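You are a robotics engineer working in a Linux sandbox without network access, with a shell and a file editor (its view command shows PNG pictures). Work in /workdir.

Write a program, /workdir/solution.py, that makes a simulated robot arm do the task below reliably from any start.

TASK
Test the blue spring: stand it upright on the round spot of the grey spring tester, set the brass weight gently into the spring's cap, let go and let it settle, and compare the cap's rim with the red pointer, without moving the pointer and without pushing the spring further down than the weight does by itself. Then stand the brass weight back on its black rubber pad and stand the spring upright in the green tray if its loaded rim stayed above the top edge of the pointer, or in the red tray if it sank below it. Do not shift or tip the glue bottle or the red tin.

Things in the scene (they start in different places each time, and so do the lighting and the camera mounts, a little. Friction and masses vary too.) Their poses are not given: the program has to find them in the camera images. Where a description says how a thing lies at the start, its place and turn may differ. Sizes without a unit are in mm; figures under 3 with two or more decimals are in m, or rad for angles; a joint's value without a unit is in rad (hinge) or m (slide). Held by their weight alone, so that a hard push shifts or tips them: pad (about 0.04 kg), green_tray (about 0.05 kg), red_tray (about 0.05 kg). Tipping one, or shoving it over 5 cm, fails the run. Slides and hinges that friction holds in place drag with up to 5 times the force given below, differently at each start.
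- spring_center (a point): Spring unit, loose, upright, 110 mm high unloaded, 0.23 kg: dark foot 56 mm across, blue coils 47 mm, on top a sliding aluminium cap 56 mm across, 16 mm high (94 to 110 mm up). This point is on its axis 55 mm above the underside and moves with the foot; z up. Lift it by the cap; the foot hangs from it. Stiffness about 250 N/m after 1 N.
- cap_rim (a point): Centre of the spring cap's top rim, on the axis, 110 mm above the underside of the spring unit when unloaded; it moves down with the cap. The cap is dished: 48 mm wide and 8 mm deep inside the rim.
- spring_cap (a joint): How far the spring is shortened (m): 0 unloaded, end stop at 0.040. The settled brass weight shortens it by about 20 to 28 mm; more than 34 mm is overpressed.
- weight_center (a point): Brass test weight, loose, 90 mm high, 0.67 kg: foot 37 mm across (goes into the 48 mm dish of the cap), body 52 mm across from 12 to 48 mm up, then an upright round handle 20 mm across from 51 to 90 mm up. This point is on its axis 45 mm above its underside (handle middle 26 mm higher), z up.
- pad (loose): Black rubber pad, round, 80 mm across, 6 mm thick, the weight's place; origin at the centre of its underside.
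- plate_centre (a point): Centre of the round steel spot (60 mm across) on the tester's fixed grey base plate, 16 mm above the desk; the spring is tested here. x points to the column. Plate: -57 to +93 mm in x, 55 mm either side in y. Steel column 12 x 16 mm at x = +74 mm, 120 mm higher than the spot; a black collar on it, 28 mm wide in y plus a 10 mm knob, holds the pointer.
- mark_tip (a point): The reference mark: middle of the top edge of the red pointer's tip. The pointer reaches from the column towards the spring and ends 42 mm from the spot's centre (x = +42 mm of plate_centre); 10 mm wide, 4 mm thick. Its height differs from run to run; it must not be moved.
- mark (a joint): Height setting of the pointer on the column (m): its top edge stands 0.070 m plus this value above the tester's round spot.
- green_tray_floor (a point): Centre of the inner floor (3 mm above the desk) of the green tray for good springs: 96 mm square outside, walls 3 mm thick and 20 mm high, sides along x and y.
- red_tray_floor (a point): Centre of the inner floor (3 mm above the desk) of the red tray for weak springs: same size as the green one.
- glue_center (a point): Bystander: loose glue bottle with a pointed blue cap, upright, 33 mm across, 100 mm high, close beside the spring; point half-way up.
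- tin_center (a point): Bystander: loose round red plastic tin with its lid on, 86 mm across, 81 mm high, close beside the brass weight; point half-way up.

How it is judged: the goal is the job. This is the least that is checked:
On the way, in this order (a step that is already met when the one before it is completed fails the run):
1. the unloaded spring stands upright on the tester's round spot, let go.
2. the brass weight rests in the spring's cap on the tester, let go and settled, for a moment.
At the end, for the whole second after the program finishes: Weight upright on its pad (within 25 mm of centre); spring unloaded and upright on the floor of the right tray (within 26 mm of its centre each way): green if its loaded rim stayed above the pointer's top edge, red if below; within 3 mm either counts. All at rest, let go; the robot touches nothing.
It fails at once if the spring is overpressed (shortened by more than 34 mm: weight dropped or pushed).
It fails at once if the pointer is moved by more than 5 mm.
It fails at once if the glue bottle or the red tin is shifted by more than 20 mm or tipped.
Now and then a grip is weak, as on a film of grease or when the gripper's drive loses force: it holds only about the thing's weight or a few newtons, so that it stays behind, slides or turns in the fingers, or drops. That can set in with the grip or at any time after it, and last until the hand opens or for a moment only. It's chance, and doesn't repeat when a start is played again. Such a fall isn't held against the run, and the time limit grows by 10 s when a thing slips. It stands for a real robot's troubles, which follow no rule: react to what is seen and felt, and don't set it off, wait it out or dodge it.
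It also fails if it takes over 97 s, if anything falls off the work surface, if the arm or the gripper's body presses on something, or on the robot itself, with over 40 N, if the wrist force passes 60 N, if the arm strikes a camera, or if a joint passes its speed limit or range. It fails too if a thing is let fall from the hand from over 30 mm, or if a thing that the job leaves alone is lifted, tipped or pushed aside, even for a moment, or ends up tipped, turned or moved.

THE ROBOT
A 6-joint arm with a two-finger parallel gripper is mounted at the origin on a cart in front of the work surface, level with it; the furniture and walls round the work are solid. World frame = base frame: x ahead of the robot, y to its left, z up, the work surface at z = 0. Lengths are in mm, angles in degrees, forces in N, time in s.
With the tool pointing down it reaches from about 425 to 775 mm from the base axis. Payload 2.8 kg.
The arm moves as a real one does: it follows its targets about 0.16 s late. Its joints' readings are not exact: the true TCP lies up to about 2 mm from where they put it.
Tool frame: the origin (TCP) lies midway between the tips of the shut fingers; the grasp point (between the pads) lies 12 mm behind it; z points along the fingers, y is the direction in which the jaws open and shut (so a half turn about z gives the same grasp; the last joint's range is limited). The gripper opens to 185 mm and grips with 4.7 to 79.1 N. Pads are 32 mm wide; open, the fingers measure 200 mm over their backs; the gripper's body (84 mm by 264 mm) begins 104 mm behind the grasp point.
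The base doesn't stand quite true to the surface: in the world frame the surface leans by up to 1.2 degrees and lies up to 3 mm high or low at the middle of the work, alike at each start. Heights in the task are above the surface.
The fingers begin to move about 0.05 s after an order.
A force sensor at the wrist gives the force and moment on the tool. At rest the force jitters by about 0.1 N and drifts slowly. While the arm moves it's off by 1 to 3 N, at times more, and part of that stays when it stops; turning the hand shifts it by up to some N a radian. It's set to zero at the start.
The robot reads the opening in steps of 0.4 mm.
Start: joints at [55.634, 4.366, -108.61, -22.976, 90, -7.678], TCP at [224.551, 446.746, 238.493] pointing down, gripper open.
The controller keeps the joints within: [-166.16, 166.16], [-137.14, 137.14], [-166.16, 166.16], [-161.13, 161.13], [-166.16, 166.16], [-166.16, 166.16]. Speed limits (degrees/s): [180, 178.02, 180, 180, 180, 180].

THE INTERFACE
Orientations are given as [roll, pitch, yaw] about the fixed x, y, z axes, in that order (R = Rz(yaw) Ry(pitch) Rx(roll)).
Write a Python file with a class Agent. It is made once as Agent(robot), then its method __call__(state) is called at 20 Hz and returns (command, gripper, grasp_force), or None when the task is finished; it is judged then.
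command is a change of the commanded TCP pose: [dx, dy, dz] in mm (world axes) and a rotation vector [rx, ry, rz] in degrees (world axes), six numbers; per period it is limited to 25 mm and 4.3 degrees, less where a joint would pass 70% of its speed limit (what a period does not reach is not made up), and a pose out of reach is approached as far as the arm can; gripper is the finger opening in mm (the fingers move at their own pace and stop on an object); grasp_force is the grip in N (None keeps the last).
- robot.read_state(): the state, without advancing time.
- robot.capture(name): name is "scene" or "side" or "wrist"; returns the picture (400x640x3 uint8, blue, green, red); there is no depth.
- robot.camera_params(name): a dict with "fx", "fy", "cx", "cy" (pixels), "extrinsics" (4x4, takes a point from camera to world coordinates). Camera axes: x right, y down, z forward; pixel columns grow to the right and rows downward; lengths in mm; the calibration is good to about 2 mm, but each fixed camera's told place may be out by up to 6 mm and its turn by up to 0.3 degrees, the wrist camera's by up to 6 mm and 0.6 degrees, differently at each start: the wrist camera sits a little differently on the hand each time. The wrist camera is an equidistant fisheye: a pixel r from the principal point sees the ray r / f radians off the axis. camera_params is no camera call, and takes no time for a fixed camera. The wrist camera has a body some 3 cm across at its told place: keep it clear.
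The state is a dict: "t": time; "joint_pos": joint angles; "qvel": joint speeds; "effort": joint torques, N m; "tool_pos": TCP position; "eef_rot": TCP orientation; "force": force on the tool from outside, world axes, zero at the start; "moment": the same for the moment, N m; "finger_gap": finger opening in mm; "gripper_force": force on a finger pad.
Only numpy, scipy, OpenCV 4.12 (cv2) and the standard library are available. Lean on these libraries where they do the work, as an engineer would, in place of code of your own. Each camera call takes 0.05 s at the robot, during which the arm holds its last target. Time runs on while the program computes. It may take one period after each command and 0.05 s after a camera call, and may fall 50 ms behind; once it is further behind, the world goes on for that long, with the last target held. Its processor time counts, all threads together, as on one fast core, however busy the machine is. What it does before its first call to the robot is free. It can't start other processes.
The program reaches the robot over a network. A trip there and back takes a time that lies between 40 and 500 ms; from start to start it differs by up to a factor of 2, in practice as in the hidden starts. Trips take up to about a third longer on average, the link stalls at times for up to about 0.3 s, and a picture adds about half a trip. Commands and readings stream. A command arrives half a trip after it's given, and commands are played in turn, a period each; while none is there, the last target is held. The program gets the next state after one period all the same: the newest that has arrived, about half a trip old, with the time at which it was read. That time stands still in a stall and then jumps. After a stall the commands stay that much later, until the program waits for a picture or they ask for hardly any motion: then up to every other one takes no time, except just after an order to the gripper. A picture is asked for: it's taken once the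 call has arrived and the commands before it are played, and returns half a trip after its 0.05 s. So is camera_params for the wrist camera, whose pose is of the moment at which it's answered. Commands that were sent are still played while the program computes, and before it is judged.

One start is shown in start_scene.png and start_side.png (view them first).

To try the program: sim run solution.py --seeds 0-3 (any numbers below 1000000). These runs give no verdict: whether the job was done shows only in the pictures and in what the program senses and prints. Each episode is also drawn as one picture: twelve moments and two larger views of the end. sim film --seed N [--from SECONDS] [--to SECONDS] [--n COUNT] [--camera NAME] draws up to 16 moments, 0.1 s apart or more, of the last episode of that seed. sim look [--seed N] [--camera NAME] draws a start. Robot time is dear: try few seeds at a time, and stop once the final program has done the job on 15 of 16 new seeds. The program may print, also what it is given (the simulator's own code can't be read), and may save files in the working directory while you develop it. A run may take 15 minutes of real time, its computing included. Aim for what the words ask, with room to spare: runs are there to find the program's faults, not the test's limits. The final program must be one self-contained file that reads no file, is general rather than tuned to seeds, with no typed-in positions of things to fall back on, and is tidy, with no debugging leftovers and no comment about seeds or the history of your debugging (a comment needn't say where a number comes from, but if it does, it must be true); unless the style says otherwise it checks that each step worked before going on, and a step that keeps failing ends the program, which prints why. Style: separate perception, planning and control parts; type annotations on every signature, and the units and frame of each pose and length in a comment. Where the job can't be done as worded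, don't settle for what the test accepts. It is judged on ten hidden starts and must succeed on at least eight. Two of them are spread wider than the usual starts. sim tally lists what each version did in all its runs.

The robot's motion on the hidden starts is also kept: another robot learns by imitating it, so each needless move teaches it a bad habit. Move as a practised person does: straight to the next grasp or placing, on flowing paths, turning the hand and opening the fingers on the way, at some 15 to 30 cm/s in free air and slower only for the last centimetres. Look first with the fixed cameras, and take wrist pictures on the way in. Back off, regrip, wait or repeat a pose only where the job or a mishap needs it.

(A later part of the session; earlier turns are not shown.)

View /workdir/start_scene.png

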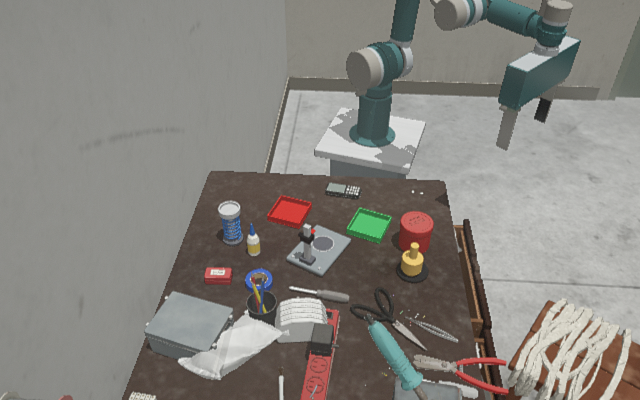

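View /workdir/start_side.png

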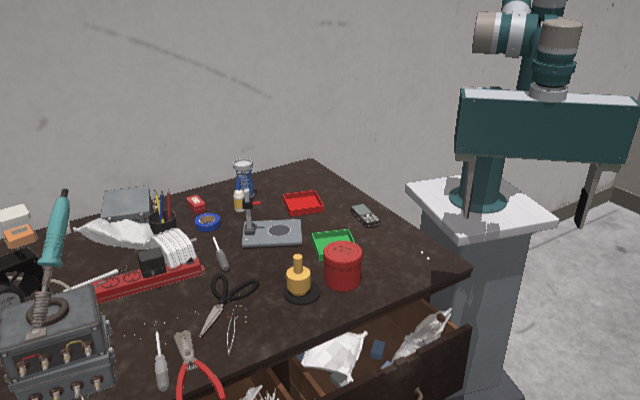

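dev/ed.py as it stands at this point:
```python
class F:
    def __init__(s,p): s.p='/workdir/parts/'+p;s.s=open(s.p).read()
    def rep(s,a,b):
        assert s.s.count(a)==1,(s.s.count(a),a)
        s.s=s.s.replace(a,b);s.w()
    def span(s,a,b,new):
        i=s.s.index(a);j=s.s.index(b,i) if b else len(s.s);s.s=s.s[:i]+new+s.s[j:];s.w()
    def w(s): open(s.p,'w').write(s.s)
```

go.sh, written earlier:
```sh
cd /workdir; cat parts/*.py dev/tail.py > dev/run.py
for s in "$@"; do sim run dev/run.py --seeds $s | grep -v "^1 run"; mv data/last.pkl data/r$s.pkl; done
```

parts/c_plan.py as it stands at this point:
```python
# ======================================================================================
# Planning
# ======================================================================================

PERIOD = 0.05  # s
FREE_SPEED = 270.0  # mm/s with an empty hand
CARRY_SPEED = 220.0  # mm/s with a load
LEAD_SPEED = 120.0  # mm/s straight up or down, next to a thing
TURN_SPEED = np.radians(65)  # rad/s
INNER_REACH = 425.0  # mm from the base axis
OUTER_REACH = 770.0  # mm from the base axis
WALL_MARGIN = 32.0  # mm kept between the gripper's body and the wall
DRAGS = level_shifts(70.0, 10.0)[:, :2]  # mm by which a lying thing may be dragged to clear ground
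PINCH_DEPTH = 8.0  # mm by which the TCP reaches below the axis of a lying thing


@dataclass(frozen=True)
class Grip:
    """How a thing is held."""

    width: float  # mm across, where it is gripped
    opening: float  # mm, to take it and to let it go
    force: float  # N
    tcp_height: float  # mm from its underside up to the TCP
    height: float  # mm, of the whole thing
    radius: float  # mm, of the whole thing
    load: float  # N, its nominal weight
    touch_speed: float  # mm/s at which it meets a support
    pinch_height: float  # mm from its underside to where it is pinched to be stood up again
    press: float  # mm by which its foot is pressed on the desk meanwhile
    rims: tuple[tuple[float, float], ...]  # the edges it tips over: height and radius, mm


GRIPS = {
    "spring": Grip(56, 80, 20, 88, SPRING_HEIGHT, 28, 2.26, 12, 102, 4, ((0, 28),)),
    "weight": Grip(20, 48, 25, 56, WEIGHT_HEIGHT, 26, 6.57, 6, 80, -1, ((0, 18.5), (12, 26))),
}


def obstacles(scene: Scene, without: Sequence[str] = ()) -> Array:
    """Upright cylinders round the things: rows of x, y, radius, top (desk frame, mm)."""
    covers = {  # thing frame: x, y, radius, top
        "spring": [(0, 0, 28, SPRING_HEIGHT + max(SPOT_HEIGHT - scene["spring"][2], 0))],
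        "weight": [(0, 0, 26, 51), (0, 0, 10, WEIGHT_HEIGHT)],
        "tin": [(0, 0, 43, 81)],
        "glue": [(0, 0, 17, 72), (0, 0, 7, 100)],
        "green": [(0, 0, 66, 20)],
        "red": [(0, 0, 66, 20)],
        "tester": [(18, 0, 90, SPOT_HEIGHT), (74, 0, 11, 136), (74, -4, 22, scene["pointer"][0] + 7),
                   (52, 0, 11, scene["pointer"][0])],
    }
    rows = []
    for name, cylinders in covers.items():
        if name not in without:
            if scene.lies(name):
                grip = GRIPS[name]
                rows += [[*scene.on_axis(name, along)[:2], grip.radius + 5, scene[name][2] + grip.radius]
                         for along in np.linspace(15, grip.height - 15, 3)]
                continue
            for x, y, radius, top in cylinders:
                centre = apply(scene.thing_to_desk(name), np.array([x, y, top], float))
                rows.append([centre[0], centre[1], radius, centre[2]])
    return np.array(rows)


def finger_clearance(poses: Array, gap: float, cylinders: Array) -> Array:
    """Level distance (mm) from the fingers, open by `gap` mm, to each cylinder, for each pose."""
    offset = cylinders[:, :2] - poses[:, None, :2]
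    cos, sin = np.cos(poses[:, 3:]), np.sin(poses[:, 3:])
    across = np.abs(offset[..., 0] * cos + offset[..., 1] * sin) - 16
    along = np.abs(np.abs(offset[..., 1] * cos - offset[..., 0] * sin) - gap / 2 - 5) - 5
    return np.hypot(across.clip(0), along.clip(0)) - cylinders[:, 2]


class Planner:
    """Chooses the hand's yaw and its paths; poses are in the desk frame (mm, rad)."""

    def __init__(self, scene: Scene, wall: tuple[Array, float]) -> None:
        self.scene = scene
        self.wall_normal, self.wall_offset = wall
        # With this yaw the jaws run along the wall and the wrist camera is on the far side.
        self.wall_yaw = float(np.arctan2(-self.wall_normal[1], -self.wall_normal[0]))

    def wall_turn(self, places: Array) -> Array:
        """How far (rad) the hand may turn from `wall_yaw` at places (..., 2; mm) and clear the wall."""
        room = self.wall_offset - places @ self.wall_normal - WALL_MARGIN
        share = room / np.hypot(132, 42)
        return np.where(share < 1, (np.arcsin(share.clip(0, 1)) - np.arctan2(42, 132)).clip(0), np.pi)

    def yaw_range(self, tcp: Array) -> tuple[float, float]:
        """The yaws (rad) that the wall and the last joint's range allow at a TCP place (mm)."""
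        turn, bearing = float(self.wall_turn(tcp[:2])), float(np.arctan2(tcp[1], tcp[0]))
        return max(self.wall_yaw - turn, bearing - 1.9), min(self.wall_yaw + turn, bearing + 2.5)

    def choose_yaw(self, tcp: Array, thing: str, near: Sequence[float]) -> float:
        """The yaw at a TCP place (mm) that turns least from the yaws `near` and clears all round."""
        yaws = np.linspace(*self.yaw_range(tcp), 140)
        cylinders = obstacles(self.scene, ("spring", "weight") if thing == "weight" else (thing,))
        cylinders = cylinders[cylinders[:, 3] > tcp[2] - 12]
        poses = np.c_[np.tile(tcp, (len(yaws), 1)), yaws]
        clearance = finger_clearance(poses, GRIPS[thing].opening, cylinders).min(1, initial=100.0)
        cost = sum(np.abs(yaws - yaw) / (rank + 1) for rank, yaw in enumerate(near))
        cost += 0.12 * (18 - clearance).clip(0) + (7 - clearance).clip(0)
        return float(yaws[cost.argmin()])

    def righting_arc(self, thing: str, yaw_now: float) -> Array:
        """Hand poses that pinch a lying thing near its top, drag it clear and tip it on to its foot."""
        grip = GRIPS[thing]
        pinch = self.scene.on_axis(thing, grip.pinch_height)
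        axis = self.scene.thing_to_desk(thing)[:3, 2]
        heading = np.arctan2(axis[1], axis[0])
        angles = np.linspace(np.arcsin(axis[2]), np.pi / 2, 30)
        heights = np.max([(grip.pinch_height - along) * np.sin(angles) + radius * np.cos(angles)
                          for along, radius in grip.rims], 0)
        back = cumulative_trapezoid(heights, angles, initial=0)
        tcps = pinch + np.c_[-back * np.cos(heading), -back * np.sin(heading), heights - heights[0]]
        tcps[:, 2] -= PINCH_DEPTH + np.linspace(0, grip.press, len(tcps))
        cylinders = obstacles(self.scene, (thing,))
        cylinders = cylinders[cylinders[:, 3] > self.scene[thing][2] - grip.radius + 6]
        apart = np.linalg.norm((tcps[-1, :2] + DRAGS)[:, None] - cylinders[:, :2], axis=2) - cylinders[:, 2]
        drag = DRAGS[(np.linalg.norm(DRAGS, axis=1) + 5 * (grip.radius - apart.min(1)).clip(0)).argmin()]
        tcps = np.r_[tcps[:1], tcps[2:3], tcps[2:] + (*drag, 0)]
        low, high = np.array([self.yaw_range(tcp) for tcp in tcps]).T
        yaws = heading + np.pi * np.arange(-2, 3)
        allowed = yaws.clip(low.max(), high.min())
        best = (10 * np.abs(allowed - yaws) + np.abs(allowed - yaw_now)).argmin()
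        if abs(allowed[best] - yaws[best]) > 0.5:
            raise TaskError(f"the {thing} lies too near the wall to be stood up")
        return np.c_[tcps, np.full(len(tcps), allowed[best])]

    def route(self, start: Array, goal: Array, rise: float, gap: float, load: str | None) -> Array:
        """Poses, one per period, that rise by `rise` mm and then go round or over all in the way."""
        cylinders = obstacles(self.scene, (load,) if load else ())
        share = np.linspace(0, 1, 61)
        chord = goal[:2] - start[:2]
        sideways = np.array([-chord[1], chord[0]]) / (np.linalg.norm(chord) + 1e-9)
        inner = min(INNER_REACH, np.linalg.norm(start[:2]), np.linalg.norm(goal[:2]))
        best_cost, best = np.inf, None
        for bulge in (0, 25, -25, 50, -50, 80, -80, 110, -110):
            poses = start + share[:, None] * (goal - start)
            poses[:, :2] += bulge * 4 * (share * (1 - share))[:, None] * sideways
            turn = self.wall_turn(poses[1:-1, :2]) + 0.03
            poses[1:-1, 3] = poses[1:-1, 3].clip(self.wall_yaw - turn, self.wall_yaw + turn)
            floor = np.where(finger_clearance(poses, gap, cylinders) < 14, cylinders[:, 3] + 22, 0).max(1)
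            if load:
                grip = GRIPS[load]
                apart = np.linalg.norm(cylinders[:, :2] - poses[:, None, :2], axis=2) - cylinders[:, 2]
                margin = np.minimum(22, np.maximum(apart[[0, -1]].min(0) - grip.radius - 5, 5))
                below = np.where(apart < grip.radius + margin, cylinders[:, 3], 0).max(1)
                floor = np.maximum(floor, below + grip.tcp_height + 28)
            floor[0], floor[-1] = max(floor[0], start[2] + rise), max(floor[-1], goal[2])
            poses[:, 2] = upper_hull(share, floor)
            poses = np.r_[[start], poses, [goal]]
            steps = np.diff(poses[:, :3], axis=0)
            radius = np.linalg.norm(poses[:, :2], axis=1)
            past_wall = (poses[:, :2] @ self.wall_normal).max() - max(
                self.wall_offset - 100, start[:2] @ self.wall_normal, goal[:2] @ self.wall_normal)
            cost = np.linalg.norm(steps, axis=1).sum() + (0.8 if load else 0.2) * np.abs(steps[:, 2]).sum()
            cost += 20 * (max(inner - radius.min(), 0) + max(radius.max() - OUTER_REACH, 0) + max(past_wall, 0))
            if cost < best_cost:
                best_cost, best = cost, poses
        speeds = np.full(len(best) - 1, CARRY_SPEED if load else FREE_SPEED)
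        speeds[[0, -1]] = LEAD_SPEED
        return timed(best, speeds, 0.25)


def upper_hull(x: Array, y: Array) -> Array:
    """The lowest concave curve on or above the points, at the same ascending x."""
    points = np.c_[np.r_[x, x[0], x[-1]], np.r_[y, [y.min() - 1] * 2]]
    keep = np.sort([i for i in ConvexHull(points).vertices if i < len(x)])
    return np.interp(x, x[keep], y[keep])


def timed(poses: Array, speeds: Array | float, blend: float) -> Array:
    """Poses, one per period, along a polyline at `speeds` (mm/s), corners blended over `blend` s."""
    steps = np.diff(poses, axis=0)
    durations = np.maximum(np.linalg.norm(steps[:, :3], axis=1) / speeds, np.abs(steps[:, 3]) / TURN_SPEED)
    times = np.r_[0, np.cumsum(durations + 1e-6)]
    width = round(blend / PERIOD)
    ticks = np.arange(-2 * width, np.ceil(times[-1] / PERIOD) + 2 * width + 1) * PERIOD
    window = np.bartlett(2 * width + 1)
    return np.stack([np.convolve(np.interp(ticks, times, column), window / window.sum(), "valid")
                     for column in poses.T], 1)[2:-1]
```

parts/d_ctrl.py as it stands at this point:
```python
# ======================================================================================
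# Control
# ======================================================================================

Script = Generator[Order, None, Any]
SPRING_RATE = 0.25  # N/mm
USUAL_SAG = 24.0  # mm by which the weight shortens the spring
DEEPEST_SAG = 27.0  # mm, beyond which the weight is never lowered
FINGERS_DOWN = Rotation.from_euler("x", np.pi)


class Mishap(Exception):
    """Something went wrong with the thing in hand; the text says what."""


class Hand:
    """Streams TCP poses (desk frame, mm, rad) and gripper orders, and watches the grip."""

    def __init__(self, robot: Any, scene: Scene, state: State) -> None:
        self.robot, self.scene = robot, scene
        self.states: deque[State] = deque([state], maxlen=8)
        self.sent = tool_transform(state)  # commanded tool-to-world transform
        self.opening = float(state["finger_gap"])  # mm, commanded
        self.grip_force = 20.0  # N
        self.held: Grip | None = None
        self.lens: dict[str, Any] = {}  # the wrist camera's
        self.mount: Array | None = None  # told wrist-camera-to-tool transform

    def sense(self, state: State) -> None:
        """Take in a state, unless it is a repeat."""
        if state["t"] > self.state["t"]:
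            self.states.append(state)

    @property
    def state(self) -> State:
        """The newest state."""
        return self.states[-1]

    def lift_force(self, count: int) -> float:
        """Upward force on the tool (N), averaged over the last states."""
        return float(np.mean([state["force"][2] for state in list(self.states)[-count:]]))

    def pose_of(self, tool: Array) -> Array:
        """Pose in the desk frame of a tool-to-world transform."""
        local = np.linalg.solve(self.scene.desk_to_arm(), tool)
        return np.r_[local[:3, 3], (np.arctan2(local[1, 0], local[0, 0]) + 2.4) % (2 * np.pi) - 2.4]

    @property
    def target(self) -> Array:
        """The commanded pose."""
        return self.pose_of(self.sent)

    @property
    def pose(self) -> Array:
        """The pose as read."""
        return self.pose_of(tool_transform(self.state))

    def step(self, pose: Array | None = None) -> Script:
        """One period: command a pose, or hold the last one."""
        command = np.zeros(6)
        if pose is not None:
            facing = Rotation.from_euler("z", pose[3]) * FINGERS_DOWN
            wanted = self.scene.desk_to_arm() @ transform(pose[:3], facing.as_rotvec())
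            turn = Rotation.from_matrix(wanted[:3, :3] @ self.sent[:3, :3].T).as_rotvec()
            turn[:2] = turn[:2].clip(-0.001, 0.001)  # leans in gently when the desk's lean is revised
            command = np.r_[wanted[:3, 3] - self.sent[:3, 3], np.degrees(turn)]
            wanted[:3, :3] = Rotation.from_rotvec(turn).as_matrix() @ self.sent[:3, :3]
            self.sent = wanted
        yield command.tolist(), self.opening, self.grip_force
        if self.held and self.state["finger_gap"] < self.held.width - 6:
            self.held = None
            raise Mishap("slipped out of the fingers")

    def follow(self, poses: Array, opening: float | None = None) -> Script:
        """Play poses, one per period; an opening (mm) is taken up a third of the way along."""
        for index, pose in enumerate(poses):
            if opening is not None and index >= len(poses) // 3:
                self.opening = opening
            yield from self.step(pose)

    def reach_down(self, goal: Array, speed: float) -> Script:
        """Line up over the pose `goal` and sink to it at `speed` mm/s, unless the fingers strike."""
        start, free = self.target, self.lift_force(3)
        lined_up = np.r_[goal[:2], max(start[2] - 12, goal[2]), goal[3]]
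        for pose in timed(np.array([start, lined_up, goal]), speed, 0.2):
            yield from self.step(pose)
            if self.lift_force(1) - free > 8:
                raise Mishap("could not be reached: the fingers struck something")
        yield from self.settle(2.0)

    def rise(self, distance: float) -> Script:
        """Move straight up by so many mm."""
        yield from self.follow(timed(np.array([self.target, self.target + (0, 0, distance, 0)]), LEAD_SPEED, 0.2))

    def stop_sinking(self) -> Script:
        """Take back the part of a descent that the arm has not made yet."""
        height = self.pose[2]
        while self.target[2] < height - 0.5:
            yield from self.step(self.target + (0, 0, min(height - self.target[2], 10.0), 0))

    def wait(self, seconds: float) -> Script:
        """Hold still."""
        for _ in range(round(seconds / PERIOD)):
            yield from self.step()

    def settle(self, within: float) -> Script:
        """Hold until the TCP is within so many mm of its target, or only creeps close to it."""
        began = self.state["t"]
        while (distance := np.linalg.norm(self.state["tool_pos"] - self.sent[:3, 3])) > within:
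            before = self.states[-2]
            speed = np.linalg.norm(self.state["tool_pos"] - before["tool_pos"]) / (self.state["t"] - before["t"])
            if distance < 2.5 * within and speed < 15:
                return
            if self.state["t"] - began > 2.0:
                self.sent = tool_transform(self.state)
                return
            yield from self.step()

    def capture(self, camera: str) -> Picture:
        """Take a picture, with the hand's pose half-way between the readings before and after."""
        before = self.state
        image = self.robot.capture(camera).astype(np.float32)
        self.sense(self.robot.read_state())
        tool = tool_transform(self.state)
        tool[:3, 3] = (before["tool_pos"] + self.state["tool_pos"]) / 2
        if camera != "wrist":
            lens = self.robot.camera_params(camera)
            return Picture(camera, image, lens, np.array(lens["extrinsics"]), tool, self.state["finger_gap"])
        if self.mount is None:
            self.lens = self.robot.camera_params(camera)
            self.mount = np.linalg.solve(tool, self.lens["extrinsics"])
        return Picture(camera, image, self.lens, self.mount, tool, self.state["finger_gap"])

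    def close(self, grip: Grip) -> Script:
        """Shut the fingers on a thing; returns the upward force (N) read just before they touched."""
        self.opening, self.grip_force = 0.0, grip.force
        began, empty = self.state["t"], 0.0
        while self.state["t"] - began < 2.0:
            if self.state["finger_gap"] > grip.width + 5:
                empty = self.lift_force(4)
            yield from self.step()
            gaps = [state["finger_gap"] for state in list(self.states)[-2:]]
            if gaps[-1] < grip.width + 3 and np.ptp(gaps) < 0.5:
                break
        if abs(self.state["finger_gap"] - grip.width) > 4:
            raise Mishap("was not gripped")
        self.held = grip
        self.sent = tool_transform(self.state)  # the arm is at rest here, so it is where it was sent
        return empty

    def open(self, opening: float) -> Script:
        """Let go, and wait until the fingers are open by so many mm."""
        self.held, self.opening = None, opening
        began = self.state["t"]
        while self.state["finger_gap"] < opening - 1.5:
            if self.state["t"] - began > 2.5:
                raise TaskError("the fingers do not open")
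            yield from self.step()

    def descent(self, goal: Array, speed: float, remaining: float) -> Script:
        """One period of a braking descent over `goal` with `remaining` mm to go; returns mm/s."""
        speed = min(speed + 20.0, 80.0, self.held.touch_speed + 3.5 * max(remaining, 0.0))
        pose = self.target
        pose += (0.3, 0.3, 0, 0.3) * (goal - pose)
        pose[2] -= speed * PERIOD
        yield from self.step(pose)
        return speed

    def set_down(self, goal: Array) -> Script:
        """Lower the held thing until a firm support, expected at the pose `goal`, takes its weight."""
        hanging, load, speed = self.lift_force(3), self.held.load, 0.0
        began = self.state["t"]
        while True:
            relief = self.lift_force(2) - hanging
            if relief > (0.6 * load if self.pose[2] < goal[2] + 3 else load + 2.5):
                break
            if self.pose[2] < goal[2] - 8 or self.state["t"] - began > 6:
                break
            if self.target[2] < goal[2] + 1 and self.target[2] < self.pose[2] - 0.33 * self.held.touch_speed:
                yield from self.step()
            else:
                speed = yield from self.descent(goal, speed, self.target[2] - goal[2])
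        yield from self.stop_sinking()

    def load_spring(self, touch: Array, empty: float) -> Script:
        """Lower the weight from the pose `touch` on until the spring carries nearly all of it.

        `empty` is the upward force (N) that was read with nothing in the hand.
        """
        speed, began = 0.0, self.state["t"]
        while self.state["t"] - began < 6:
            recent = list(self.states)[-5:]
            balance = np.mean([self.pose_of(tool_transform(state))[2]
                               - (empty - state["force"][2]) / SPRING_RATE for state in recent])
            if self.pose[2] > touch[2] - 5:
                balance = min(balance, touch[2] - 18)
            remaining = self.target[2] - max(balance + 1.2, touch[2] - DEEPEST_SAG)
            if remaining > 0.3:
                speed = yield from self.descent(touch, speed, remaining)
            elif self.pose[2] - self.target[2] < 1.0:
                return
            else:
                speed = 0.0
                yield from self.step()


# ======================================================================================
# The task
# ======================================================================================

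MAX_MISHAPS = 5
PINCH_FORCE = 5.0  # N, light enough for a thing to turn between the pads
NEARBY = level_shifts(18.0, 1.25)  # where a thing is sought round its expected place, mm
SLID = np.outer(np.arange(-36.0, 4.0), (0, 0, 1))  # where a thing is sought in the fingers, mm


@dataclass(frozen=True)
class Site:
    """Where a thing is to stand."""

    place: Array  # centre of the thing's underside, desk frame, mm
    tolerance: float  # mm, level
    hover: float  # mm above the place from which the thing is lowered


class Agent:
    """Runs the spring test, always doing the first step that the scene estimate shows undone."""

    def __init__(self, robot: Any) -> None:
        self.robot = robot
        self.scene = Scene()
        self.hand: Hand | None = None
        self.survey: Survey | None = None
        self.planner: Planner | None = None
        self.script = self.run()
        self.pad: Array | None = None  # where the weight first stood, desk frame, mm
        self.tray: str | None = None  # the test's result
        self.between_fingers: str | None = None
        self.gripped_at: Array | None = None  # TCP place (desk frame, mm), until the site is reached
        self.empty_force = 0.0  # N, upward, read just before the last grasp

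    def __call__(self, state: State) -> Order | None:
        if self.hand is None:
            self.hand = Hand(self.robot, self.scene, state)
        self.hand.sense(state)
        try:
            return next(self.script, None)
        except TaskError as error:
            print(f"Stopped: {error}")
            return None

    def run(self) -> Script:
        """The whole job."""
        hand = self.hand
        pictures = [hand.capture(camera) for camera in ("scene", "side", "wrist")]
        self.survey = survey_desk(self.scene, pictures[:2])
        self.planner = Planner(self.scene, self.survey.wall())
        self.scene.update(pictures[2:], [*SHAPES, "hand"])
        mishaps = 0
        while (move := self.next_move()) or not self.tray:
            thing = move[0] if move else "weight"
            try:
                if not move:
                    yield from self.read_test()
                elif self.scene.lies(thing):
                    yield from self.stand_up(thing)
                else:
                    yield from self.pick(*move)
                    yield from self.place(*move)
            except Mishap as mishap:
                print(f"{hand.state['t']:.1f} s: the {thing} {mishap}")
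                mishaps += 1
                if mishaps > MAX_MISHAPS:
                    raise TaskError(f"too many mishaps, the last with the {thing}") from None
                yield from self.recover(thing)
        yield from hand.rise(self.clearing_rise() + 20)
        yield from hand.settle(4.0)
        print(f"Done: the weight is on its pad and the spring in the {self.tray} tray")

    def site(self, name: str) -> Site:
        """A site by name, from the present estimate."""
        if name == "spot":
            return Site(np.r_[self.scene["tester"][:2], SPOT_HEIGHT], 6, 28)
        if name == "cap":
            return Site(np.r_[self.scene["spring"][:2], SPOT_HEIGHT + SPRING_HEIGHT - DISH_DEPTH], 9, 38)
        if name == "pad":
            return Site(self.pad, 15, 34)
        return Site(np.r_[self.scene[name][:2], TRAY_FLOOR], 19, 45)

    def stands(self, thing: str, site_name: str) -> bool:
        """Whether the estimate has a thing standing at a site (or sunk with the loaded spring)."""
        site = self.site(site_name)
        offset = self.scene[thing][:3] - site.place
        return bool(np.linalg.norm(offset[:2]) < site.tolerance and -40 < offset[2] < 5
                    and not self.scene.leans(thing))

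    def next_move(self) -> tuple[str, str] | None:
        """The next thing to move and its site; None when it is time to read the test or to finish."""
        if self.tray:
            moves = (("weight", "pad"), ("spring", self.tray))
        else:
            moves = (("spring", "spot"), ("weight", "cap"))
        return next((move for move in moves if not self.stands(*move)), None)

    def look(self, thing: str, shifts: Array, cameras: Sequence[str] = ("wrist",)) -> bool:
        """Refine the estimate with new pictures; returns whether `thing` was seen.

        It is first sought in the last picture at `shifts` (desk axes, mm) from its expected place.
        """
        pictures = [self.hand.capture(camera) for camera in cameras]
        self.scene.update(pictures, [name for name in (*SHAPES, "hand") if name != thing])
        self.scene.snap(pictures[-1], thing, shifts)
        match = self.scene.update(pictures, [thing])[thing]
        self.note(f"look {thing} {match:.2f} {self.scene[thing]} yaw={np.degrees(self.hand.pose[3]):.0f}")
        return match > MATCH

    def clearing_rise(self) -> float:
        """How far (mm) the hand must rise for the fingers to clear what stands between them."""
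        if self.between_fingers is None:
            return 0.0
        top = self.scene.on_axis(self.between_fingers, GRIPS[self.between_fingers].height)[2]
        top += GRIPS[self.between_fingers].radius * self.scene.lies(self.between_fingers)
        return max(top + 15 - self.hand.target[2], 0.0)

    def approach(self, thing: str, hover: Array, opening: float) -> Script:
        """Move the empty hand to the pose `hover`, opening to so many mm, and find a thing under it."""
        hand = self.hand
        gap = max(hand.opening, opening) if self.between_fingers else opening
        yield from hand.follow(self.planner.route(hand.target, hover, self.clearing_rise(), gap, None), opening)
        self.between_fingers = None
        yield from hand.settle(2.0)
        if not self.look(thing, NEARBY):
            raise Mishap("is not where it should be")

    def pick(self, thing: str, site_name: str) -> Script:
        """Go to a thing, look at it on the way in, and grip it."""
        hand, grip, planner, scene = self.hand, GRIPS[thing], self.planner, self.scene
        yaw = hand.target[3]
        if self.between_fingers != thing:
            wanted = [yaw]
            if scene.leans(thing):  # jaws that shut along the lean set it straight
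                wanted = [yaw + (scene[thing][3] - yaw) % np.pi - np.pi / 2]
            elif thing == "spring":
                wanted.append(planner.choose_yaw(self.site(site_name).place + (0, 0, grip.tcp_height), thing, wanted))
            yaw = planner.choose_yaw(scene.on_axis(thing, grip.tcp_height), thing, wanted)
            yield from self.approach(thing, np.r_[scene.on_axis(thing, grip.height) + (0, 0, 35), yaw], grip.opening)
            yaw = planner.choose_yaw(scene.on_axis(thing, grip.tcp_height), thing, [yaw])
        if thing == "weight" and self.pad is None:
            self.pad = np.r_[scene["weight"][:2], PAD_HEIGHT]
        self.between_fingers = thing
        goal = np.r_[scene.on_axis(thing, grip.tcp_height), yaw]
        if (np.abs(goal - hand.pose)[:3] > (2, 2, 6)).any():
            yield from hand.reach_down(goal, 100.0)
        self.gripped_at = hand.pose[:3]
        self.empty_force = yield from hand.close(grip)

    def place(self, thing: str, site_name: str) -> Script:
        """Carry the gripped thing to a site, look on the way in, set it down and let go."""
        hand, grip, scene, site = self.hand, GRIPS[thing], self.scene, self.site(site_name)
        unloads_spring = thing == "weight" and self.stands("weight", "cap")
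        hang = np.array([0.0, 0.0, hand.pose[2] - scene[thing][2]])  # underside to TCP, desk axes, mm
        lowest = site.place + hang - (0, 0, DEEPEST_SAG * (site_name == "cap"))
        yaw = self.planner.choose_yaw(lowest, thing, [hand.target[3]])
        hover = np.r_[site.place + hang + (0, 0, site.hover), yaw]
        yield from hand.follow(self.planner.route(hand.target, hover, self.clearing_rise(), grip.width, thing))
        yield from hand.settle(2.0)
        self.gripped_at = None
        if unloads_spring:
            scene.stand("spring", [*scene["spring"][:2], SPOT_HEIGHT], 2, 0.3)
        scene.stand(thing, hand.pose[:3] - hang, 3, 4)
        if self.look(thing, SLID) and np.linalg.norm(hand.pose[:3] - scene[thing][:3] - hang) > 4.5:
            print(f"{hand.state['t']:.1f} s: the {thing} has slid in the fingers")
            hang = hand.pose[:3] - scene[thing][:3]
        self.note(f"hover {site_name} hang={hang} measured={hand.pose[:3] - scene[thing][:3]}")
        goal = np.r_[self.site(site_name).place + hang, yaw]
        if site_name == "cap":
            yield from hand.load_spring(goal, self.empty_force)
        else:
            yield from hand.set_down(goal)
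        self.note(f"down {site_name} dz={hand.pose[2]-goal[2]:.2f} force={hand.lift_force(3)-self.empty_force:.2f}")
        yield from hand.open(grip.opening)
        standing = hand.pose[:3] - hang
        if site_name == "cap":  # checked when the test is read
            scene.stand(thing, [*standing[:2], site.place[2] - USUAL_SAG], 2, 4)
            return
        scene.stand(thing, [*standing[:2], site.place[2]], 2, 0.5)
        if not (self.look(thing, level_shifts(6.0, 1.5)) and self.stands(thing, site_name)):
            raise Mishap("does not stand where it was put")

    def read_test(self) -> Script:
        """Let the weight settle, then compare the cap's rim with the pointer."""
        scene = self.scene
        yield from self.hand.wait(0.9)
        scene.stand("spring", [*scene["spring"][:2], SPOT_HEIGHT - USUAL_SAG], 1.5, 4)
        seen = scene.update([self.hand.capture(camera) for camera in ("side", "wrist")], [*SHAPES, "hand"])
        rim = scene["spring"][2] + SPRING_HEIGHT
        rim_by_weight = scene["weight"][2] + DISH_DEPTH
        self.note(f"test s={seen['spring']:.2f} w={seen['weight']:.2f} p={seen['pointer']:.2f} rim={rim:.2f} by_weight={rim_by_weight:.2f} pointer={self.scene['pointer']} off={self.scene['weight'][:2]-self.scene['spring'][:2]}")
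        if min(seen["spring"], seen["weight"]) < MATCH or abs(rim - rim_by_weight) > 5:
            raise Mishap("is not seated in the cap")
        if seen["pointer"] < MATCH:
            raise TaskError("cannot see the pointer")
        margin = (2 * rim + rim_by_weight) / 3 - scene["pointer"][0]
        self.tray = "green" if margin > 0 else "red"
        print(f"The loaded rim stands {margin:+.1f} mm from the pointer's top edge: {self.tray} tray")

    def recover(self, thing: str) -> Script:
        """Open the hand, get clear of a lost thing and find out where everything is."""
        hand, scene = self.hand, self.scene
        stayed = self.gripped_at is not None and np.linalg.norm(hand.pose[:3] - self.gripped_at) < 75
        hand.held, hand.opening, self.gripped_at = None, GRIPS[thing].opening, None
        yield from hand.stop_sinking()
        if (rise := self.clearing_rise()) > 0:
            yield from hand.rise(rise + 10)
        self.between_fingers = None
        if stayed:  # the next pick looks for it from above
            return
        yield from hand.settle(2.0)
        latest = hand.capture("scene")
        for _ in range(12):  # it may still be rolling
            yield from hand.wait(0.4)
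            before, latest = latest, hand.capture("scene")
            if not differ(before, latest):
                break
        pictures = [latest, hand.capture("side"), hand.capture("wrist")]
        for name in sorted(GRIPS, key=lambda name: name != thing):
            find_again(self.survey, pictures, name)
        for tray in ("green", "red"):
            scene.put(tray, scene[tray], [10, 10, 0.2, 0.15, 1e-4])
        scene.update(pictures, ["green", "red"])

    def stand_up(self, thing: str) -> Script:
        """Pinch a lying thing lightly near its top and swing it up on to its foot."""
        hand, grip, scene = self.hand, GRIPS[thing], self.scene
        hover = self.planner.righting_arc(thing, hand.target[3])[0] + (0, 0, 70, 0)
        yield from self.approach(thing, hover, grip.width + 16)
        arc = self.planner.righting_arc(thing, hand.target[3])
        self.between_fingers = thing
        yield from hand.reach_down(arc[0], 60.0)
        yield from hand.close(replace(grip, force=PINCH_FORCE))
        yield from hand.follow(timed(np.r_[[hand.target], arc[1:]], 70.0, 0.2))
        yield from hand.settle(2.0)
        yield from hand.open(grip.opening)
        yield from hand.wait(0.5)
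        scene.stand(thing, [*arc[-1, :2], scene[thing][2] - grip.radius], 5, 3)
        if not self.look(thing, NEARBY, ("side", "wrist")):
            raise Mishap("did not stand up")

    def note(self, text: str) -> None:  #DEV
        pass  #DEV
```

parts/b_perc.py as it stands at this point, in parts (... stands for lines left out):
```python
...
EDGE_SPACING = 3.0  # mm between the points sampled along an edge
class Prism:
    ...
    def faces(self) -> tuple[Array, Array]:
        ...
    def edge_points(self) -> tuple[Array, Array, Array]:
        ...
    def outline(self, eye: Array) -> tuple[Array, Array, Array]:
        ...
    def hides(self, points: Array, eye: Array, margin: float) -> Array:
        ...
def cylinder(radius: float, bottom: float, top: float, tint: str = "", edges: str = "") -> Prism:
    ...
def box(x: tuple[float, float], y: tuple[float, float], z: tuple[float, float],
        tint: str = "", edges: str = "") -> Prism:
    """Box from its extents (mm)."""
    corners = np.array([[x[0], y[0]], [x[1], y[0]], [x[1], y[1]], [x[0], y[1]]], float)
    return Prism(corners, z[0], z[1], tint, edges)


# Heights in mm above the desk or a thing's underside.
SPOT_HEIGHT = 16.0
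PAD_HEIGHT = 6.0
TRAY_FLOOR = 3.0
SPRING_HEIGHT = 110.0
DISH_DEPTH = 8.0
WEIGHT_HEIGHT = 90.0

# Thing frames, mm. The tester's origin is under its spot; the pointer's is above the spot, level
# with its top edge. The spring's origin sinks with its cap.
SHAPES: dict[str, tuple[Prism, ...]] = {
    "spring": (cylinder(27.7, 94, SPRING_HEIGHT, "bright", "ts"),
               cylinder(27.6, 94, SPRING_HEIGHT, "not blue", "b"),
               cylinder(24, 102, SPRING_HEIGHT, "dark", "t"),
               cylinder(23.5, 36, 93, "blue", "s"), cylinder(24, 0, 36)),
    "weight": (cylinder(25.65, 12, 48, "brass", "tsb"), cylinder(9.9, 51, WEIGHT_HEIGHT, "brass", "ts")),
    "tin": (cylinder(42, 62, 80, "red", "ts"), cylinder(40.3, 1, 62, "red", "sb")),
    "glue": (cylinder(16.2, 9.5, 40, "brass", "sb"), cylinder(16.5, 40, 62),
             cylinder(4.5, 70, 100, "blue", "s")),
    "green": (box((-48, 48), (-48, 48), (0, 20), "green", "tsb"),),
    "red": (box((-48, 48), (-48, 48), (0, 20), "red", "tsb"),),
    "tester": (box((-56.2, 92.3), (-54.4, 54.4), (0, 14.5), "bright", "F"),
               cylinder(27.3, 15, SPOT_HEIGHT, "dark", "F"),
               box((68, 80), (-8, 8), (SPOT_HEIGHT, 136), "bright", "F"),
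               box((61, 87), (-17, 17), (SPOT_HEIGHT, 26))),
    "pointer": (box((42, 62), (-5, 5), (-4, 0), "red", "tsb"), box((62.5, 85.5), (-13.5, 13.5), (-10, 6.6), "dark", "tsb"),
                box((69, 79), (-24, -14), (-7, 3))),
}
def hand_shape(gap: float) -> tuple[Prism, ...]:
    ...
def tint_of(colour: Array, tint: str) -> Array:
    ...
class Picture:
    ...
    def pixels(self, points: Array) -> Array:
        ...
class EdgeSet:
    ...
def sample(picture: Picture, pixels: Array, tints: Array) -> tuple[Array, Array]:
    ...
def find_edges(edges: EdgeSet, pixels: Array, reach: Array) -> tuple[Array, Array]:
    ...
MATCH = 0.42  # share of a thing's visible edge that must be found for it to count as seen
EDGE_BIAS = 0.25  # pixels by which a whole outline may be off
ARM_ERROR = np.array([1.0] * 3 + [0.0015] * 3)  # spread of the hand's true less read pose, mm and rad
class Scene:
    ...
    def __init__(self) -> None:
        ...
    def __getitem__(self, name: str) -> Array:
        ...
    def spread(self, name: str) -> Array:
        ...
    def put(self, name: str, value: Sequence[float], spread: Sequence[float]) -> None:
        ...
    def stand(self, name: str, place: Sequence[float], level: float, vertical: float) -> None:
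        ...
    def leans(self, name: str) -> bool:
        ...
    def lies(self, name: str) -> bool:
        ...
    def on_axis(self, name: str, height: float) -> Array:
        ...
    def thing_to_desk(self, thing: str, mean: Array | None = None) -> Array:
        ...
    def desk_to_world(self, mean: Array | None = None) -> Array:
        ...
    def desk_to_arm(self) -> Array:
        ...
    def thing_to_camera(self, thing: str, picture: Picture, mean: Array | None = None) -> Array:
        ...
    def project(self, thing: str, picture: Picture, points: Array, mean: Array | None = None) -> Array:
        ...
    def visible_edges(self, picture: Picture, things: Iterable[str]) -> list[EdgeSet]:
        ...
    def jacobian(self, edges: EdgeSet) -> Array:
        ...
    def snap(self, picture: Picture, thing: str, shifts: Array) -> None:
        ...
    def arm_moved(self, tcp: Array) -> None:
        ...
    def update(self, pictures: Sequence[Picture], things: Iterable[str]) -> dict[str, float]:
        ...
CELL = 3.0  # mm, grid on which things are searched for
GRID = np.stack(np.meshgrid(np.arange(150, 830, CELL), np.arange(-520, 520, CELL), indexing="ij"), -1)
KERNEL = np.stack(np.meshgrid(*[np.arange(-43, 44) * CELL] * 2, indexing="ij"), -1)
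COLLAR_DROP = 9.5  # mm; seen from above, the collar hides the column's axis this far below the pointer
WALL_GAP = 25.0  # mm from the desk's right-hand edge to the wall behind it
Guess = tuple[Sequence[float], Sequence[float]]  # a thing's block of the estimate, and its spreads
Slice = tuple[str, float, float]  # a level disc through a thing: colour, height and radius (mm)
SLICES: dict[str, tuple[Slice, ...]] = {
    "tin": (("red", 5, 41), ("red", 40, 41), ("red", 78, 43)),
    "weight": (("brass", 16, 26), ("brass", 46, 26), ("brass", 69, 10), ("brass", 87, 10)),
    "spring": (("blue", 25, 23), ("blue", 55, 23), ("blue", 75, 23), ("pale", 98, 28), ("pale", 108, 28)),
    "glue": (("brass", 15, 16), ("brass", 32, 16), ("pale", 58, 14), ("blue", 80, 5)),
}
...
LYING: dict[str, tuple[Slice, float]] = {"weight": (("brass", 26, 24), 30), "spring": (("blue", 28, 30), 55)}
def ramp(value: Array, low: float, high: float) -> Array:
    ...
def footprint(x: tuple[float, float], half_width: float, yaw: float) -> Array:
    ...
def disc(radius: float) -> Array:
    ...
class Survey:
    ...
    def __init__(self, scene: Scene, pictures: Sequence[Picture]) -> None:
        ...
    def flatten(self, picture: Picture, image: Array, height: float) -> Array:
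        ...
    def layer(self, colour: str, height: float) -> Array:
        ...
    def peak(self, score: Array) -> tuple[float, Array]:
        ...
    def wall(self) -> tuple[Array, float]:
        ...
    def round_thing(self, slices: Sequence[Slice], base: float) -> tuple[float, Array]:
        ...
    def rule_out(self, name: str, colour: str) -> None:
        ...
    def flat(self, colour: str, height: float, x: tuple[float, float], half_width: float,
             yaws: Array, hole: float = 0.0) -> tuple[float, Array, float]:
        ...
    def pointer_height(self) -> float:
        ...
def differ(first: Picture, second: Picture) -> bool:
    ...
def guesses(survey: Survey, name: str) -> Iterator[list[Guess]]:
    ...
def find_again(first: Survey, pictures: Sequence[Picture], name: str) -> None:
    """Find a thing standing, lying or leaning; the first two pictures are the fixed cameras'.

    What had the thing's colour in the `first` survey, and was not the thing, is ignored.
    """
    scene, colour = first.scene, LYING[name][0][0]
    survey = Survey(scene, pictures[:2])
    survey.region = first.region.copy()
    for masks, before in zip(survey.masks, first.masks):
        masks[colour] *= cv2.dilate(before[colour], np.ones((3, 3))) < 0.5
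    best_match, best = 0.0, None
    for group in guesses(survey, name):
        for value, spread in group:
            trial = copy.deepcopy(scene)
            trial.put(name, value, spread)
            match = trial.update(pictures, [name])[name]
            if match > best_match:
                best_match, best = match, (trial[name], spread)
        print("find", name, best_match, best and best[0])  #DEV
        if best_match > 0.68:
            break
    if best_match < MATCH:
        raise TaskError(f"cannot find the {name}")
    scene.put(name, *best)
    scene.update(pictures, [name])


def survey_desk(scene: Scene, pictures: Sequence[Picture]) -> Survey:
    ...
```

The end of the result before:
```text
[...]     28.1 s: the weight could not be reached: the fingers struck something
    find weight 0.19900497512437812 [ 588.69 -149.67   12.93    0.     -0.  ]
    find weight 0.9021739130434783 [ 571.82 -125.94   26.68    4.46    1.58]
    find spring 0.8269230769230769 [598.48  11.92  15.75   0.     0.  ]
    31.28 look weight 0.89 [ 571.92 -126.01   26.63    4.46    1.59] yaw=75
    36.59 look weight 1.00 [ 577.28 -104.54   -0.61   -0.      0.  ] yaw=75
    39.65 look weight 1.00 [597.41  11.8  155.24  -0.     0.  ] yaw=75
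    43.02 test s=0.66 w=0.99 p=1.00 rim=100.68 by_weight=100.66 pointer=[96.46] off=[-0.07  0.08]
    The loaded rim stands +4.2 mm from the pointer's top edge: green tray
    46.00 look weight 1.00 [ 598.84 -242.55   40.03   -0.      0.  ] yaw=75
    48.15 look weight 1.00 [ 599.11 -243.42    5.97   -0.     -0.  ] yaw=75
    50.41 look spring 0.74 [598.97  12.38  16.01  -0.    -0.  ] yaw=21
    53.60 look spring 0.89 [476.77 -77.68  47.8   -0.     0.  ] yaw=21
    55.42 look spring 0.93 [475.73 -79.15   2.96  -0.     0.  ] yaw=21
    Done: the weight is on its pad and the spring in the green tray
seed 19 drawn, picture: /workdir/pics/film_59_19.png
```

```bash
cd /workdir/dev; python3 - <<'E'
from ed import F
f=F('c_plan.py')
f.span("        cylinders = obstacles(self.scene, (thing,))\n        cylinders = cylinders[cylinders[:, 3] > self.scene[thing][2]","    def route",'''        low, high = np.array([self.yaw_range(tcp) for tcp in tcps]).T
        yaws = heading + np.pi * np.arange(-2, 3)
        allowed = yaws.clip(low.max(), high.min())
        best = (10 * np.abs(allowed - yaws) + np.abs(allowed - yaw_now)).argmin()
        arc = np.c_[tcps, np.full(len(tcps), allowed[best])]
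        cylinders = obstacles(self.scene, (thing,))
        opening = grip.width + PINCH_ROOM
        if abs(allowed[best] - yaws[best]) > 0.5 or least_clearance(arc[:1], opening, cylinders)[0] < 1:
            raise TaskError(f"there is no room for the hand where the {thing} lies")
        dragged = arc[2:] + np.c_[DRAGS, np.zeros(len(DRAGS))][:, None]
        fingers = least_clearance(dragged.reshape(-1, 4), opening, cylinders).reshape(len(DRAGS), -1).min(1)
        raised = cylinders[cylinders[:, 3] > self.scene[thing][2] - grip.radius + 6]
        foot = (np.linalg.norm(dragged[:, -1:, :2] - raised[:, :2], axis=2) - raised[:, 2]).min(1)
        cost = np.linalg.norm(DRAGS, axis=1) + 2 * (DRAGS[:, :2] @ self.wall_normal).clip(0)
        cost += 5 * (grip.radius - foot).clip(0) + 10 * (8 - fingers).clip(0)
        return np.r_[arc[:3:2], dragged[cost.argmin()]]

''')
f.rep("level_shifts(70.0, 10.0)[:, :2]","level_shifts(70.0, 10.0)")
f.rep("PINCH_DEPTH = 8.0","PINCH_ROOM = 14.0  # mm by which the fingers open wider than a lying thing\nPINCH_DEPTH = 8.0")
f.rep("class Planner:",'''def least_clearance(poses: Array, gap: float, cylinders: Array) -> Array:
    """For each pose, the least `finger_clearance` (mm) of the cylinders that top the fingertips."""
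    taller = cylinders[:, 3] > poses[:, 2:3] + 3
    return np.where(taller, finger_clearance(poses, gap, cylinders), np.inf).min(1)


class Planner:''')
f.span('        cylinders = cylinders[cylinders[:, 3] > tcp[2] - 12]',"        cost = sum(",'''        poses = np.c_[np.tile(tcp - (0, 0, 15), (len(yaws), 1)), yaws]
        clearance = least_clearance(poses, GRIPS[thing].opening, cylinders)
''')
f=F('d_ctrl.py')
f.span("    def reach_down","    def rise",'''    def feel_along(self, poses: Array, limit: float) -> Script:
        """Play poses, but give way and give up if the force changes by more than `limit` N."""
        free = self.state["force"]
        for pose in poses:
            yield from self.step(pose)
            if np.linalg.norm(self.state["force"] - free) > limit:
                for back in np.linspace(self.target, self.pose + (0, 0, 2, 0), 4)[1:]:
                    yield from self.step(back)
                raise Mishap("could not be handled: the hand struck something")
        yield from self.settle(2.0)

    def reach_down(self, goal: Array, speed: float) -> Script:
        """Line up over the pose `goal` and sink to it at `speed` mm/s."""
        lined_up = np.r_[goal[:2], max(self.target[2] - 12, goal[2]), goal[3]]
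        yield from self.feel_along(timed(np.array([self.target, lined_up, goal]), speed, 0.2), 9.0)

''')
f.rep("grip.width + 16","grip.width + PINCH_ROOM")
f.rep('''        yield from hand.follow(timed(np.r_[[hand.target], arc[1:]], 70.0, 0.2))
        yield from hand.settle(2.0)
''','''        yield from hand.feel_along(timed(np.r_[[hand.target], arc[1:]], 60.0, 0.2), 14.0)
''')
f=F('b_perc.py')
f.rep('"tsb"), box((62.5','"tsb"),\n                box((62.5')
f.rep("best_match > 0.68","best_match > 0.65")
E
for a in "21 2 1 13" "22 3 1 14" "24 4 1 11" "25 2 1 6" "26 1 1 6"; do set -- $a; echo "[$2,$3,$4,1]" > drop.json; bash go.sh $1 | grep -vE "desk|printed"; done; rm drop.json
```

```text
seed 21: ran (40.28 s, 1.71 s of it while the program computed)
  peaks (forces smoothed over 0.04 s; joint_speed as a share of its limit): {'wrist_N': 12.52, 'joint_speed': 0.21}
    3.36 look spring 0.83 [533.43 259.72  -0.04  -0.     0.  ] yaw=62
    7.21 look spring 0.90 [606.2   -0.72  43.25  -0.    -0.  ] yaw=22
    7.21 hover spot hang=[ 0.    0.   89.21] measured=[ 0.62 -0.   90.45]
    8.24 down spot dz=0.47 force=-0.62
    8.76 look spring 0.78 [606.03  -1.43  15.86   0.    -0.  ] yaw=22
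    10.87 look weight 1.00 [ 494.65 -205.42    6.01    0.      0.  ] yaw=22
    FORCED DROP 12.5 [ 493.98 -206.     62.09    0.39]
    13.4 s: the weight slipped out of the fingers
    14.43 look weight 1.00 [ 494.75 -205.58    6.02    0.     -0.  ] yaw=22
    18.38 look weight 1.00 [603.33  -0.45 153.45  -0.     0.  ] yaw=22
    18.38 hover cap hang=[ 0.    0.   55.93] measured=[ 0.96  0.09 57.95]
    20.27 down cap dz=-22.68 force=-0.44
    21.92 test s=0.76 w=1.00 p=1.00 rim=100.66 by_weight=100.26 pointer=[105.61] off=[0.52 0.56]
    The loaded rim stands -5.1 mm from the pointer's top edge: red tray
    23.3 s: the weight slipped out of the fingers
    24.23 look weight 1.00 [603.19  -0.77  92.28  -0.     0.  ] yaw=22
    28.39 look weight 1.00 [ 496.07 -205.72   40.05   -0.      0.  ] yaw=22
    28.39 hover pad hang=[ 0.    0.   56.23] measured=[ 0.03 -0.43 56.71]
    29.86 down pad dz=-0.45 force=0.39
    30.43 look weight 1.00 [ 494.8  -205.72    6.      0.      0.  ] yaw=22
    32.63 look spring 0.76 [604.84  -1.52  16.02   0.    -0.  ] yaw=22
    36.05 look spring 0.85 [454.09 -82.77  47.34  -0.    -0.  ] yaw=22
    36.05 hover red hang=[ 0.    0.   88.06] measured=[-0.16 -0.12 88.19]
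    37.38 down red dz=0.01 force=0.29
    37.91 look spring 0.86 [452.98 -84.53   2.94   0.    -0.  ] yaw=22
    Done: the weight is on its pad and the spring in the red tray
seed 21 drawn, picture: /workdir/pics/film_60_21.png
seed 22: ran (36.64 s, 1.62 s of it while the program computed)
  peaks (forces smoothed over 0.04 s; joint_speed as a share of its limit): {'wrist_N': 8.79, 'joint_speed': 0.26}
    4.22 look spring 0.89 [ 459.12 -143.01   -0.01    0.      0.  ] yaw=63
    7.84 look spring 0.79 [588.99  29.54  42.85  -0.    -0.  ] yaw=38
    7.84 hover spot hang=[ 0.    0.   89.29] measured=[ 0.49  0.25 90.02]
    8.88 down spot dz=0.09 force=0.49
    9.38 look spring 0.83 [591.11  30.13  15.94  -0.    -0.  ] yaw=38
    11.52 look weight 0.98 [502.29 268.15   6.     0.     0.  ] yaw=31
    15.50 look weight 1.00 [590.12  30.22 154.05  -0.     0.  ] yaw=32
    15.50 hover cap hang=[ 0.    0.   55.93] measured=[ 1.13  0.17 57.51]
    17.23 down cap dz=-21.66 force=-0.45
    18.77 test s=0.74 w=0.95 p=0.99 rim=101.16 by_weight=100.56 pointer=[101.31] off=[-0.4 -1.2]
    The loaded rim stands -0.4 mm from the pointer's top edge: red tray
    FORCED DROP 19.25 [591.17  29.95 150.66   0.55]
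    20.1 s: the weight slipped out of the fingers
    21.04 look weight 1.00 [590.21  29.46  92.65   0.     0.  ] yaw=31
    25.10 look weight 1.00 [502.11 267.73  41.09   0.     0.  ] yaw=31
    25.10 hover pad hang=[ 0.    0.   56.57] measured=[-0.22  0.31 55.74]
    26.62 down pad dz=-0.79 force=-0.10
    27.11 look weight 1.00 [502.4  268.59   6.     0.     0.  ] yaw=31
    29.37 look spring 0.74 [591.26  29.94  15.94   0.     0.  ] yaw=32
    32.56 look spring 0.85 [472.08 131.03  47.96  -0.     0.  ] yaw=31
    32.56 hover red hang=[ 0.    0.   88.15] measured=[-0.66 -0.08 87.81]
    33.80 down red dz=0.06 force=-0.07
    34.29 look spring 0.86 [471.32 131.85   3.01   0.    -0.  ] yaw=31
    Done: the weight is on its pad and the spring in the red tray
seed 22 drawn, picture: /workdir/pics/film_61_22.png
seed 24: ran (38.13 s, 1.58 s of it while the program computed)
  peaks (forces smoothed over 0.04 s; joint_speed as a share of its limit): {'wrist_N': 8.78, 'joint_speed': 0.31}
    4.73 look spring 0.84 [ 575.14 -253.2    -0.01   -0.      0.  ] yaw=73
    8.47 look spring 0.84 [463.01 -31.64  43.38  -0.    -0.  ] yaw=35
    8.47 hover spot hang=[ 0.    0.   89.26] measured=[-0.2   0.33 90.3 ]
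    9.47 down spot dz=-0.06 force=0.10
    9.97 look spring 0.85 [463.29 -29.3   15.95   0.    -0.  ] yaw=35
    12.37 look weight 0.98 [543.29 264.9    6.01  -0.    -0.  ] yaw=34
    16.52 look weight 1.00 [463.47 -28.33 154.08   0.     0.  ] yaw=35
    16.52 hover cap hang=[ 0.    0.   55.97] measured=[ 0.63  0.04 57.53]
    18.07 down cap dz=-21.02 force=-0.74
    19.60 test s=0.81 w=0.98 p=0.86 rim=101.03 by_weight=99.31 pointer=[104.34] off=[-0.58 -1.2 ]
    The loaded rim stands -3.9 mm from the pointer's top edge: red tray
    22.87 look weight 1.00 [541.54 263.52  40.83   0.     0.  ] yaw=34
    22.87 hover pad hang=[ 0.    0.   60.56] measured=[ 0.86  0.65 60.17]
    24.47 down pad dz=-1.24 force=-1.80
    24.96 look weight 1.00 [542.89 264.72   5.95   0.     0.  ] yaw=34
    27.35 look spring 0.90 [463.44 -29.33  16.    -0.     0.  ] yaw=33
    FORCED DROP 28.7917 [463.59 -30.21 104.52   0.58]
    29.5 s: the spring slipped out of the fingers
    30.88 look spring 0.89 [462.29 -29.    16.    -0.     0.  ] yaw=33
    34.02 look spring 0.84 [ 464.19 -160.3    47.4     0.     -0.  ] yaw=34
    34.02 hover red hang=[ 0.  0. 88.] measured=[ 0.45 -0.2  88.32]
    35.30 down red dz=-0.52 force=-0.12
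    35.80 look spring 0.88 [ 464.07 -162.2     2.92   -0.     -0.  ] yaw=34
    Done: the weight is on its pad and the spring in the red tray
seed 24 drawn, picture: /workdir/pics/film_62_24.png
seed 25: ran (36.34 s, 1.45 s of it while the program computed)
  peaks (forces smoothed over 0.04 s; joint_speed as a share of its limit): {'wrist_N': 11.84, 'joint_speed': 0.22}
    4.78 look spring 0.83 [ 576.69 -209.73   -0.02    0.      0.  ] yaw=64
    8.12 look spring 0.72 [549.48 -71.67  43.21  -0.     0.  ] yaw=49
    8.12 hover spot hang=[ 0.    0.   89.15] measured=[ 0.19  0.55 90.24]
    9.22 down spot dz=0.07 force=0.75
    9.81 look spring 0.75 [550.29 -70.5   15.9   -0.    -0.  ] yaw=49
    12.30 look weight 1.00 [504.11 256.65   5.96  -0.     0.  ] yaw=50
    FORCED DROP 13.9167 [504.33 257.29  62.01   0.88]
    16.71 look weight 0.93 [552.79 -68.24 151.52   0.    -0.  ] yaw=51
    16.7 s: the weight has slid in the fingers
    16.71 hover cap hang=[-2.11 -2.21 60.29] measured=[-2.11 -2.21 60.29]
    18.49 down cap dz=-24.22 force=-0.81
    20.17 test s=0.78 w=0.99 p=0.91 rim=101.08 by_weight=99.68 pointer=[86.1] off=[ 0.76 -0.59]
    The loaded rim stands +14.5 mm from the pointer's top edge: green tray
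    24.17 look weight 1.00 [503.7  257.11  38.46  -0.    -0.  ] yaw=50
    24.17 hover pad hang=[ 0.    0.   55.45] measured=[-0.36 -0.27 57.28]
    25.52 down pad dz=1.35 force=1.38
    26.11 look weight 1.00 [505.46 257.54   5.99   0.     0.  ] yaw=50
    28.65 look spring 0.61 [550.16 -70.77  16.01  -0.     0.  ] yaw=34
    32.10 look spring 0.77 [443.41  67.1   47.12   0.     0.  ] yaw=34
    32.10 hover green hang=[ 0.    0.   88.53] measured=[-0.36  0.29 89.08]
    33.38 down green dz=0.60 force=0.32
    33.97 look spring 0.85 [443.6   67.67   3.07  -0.    -0.  ] yaw=34
    Done: the weight is on its pad and the spring in the green tray
seed 25 drawn, picture: /workdir/pics/film_63_25.png
seed 26: ran (34.82 s, 1.48 s of it while the program computed)
  peaks (forces smoothed over 0.04 s; joint_speed as a share of its limit): {'wrist_N': 8.87, 'joint_speed': 0.25}
    4.86 look spring 0.88 [ 468.01 -275.23   -0.02    0.      0.  ] yaw=72
    FORCED DROP 6.375 [ 468.19 -275.51   89.21    1.29]
    8.94 look spring 0.78 [604.79  28.89  41.51  -0.    -0.  ] yaw=40
    8.94 hover spot hang=[ 0.    0.   89.23] measured=[ 0.91  1.   91.74]
    9.85 down spot dz=1.98 force=-0.01
    10.37 look spring 0.82 [608.13  28.82  15.95   0.    -0.  ] yaw=40
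    12.57 look weight 1.00 [545.74 295.65   5.98  -0.     0.  ] yaw=40
    16.66 look weight 1.00 [606.77  28.68 154.6   -0.     0.  ] yaw=41
    16.66 hover cap hang=[ 0.    0.   56.04] measured=[ 1.29  0.53 57.2 ]
    18.23 down cap dz=-21.50 force=-0.52
    19.86 test s=0.69 w=0.97 p=0.98 rim=101.02 by_weight=100.68 pointer=[112.51] off=[-0.84 -1.16]
    The loaded rim stands -11.6 mm from the pointer's top edge: red tray
    23.05 look weight 1.00 [544.39 294.82  40.75   0.     0.  ] yaw=40
    23.05 hover pad hang=[ 0.    0.   58.73] measured=[ 0.84  0.63 58.26]
    24.67 down pad dz=-0.67 force=-1.79
    25.23 look weight 0.98 [545.49 295.29   5.96   0.     0.  ] yaw=40
    27.53 look spring 0.73 [608.33  28.79  15.99  -0.    -0.  ] yaw=39
    30.68 look spring 0.84 [568.68 164.63  47.28  -0.     0.  ] yaw=40
    30.68 hover red hang=[ 0.    0.   88.55] measured=[-0.44  0.29 88.81]
    31.96 down red dz=-0.02 force=0.89
    32.47 look spring 0.85 [568.75 165.45   2.96  -0.    -0.  ] yaw=40
    Done: the weight is on its pad and the spring in the red tray
seed 26 drawn, picture: /workdir/pics/film_64_26.png
```

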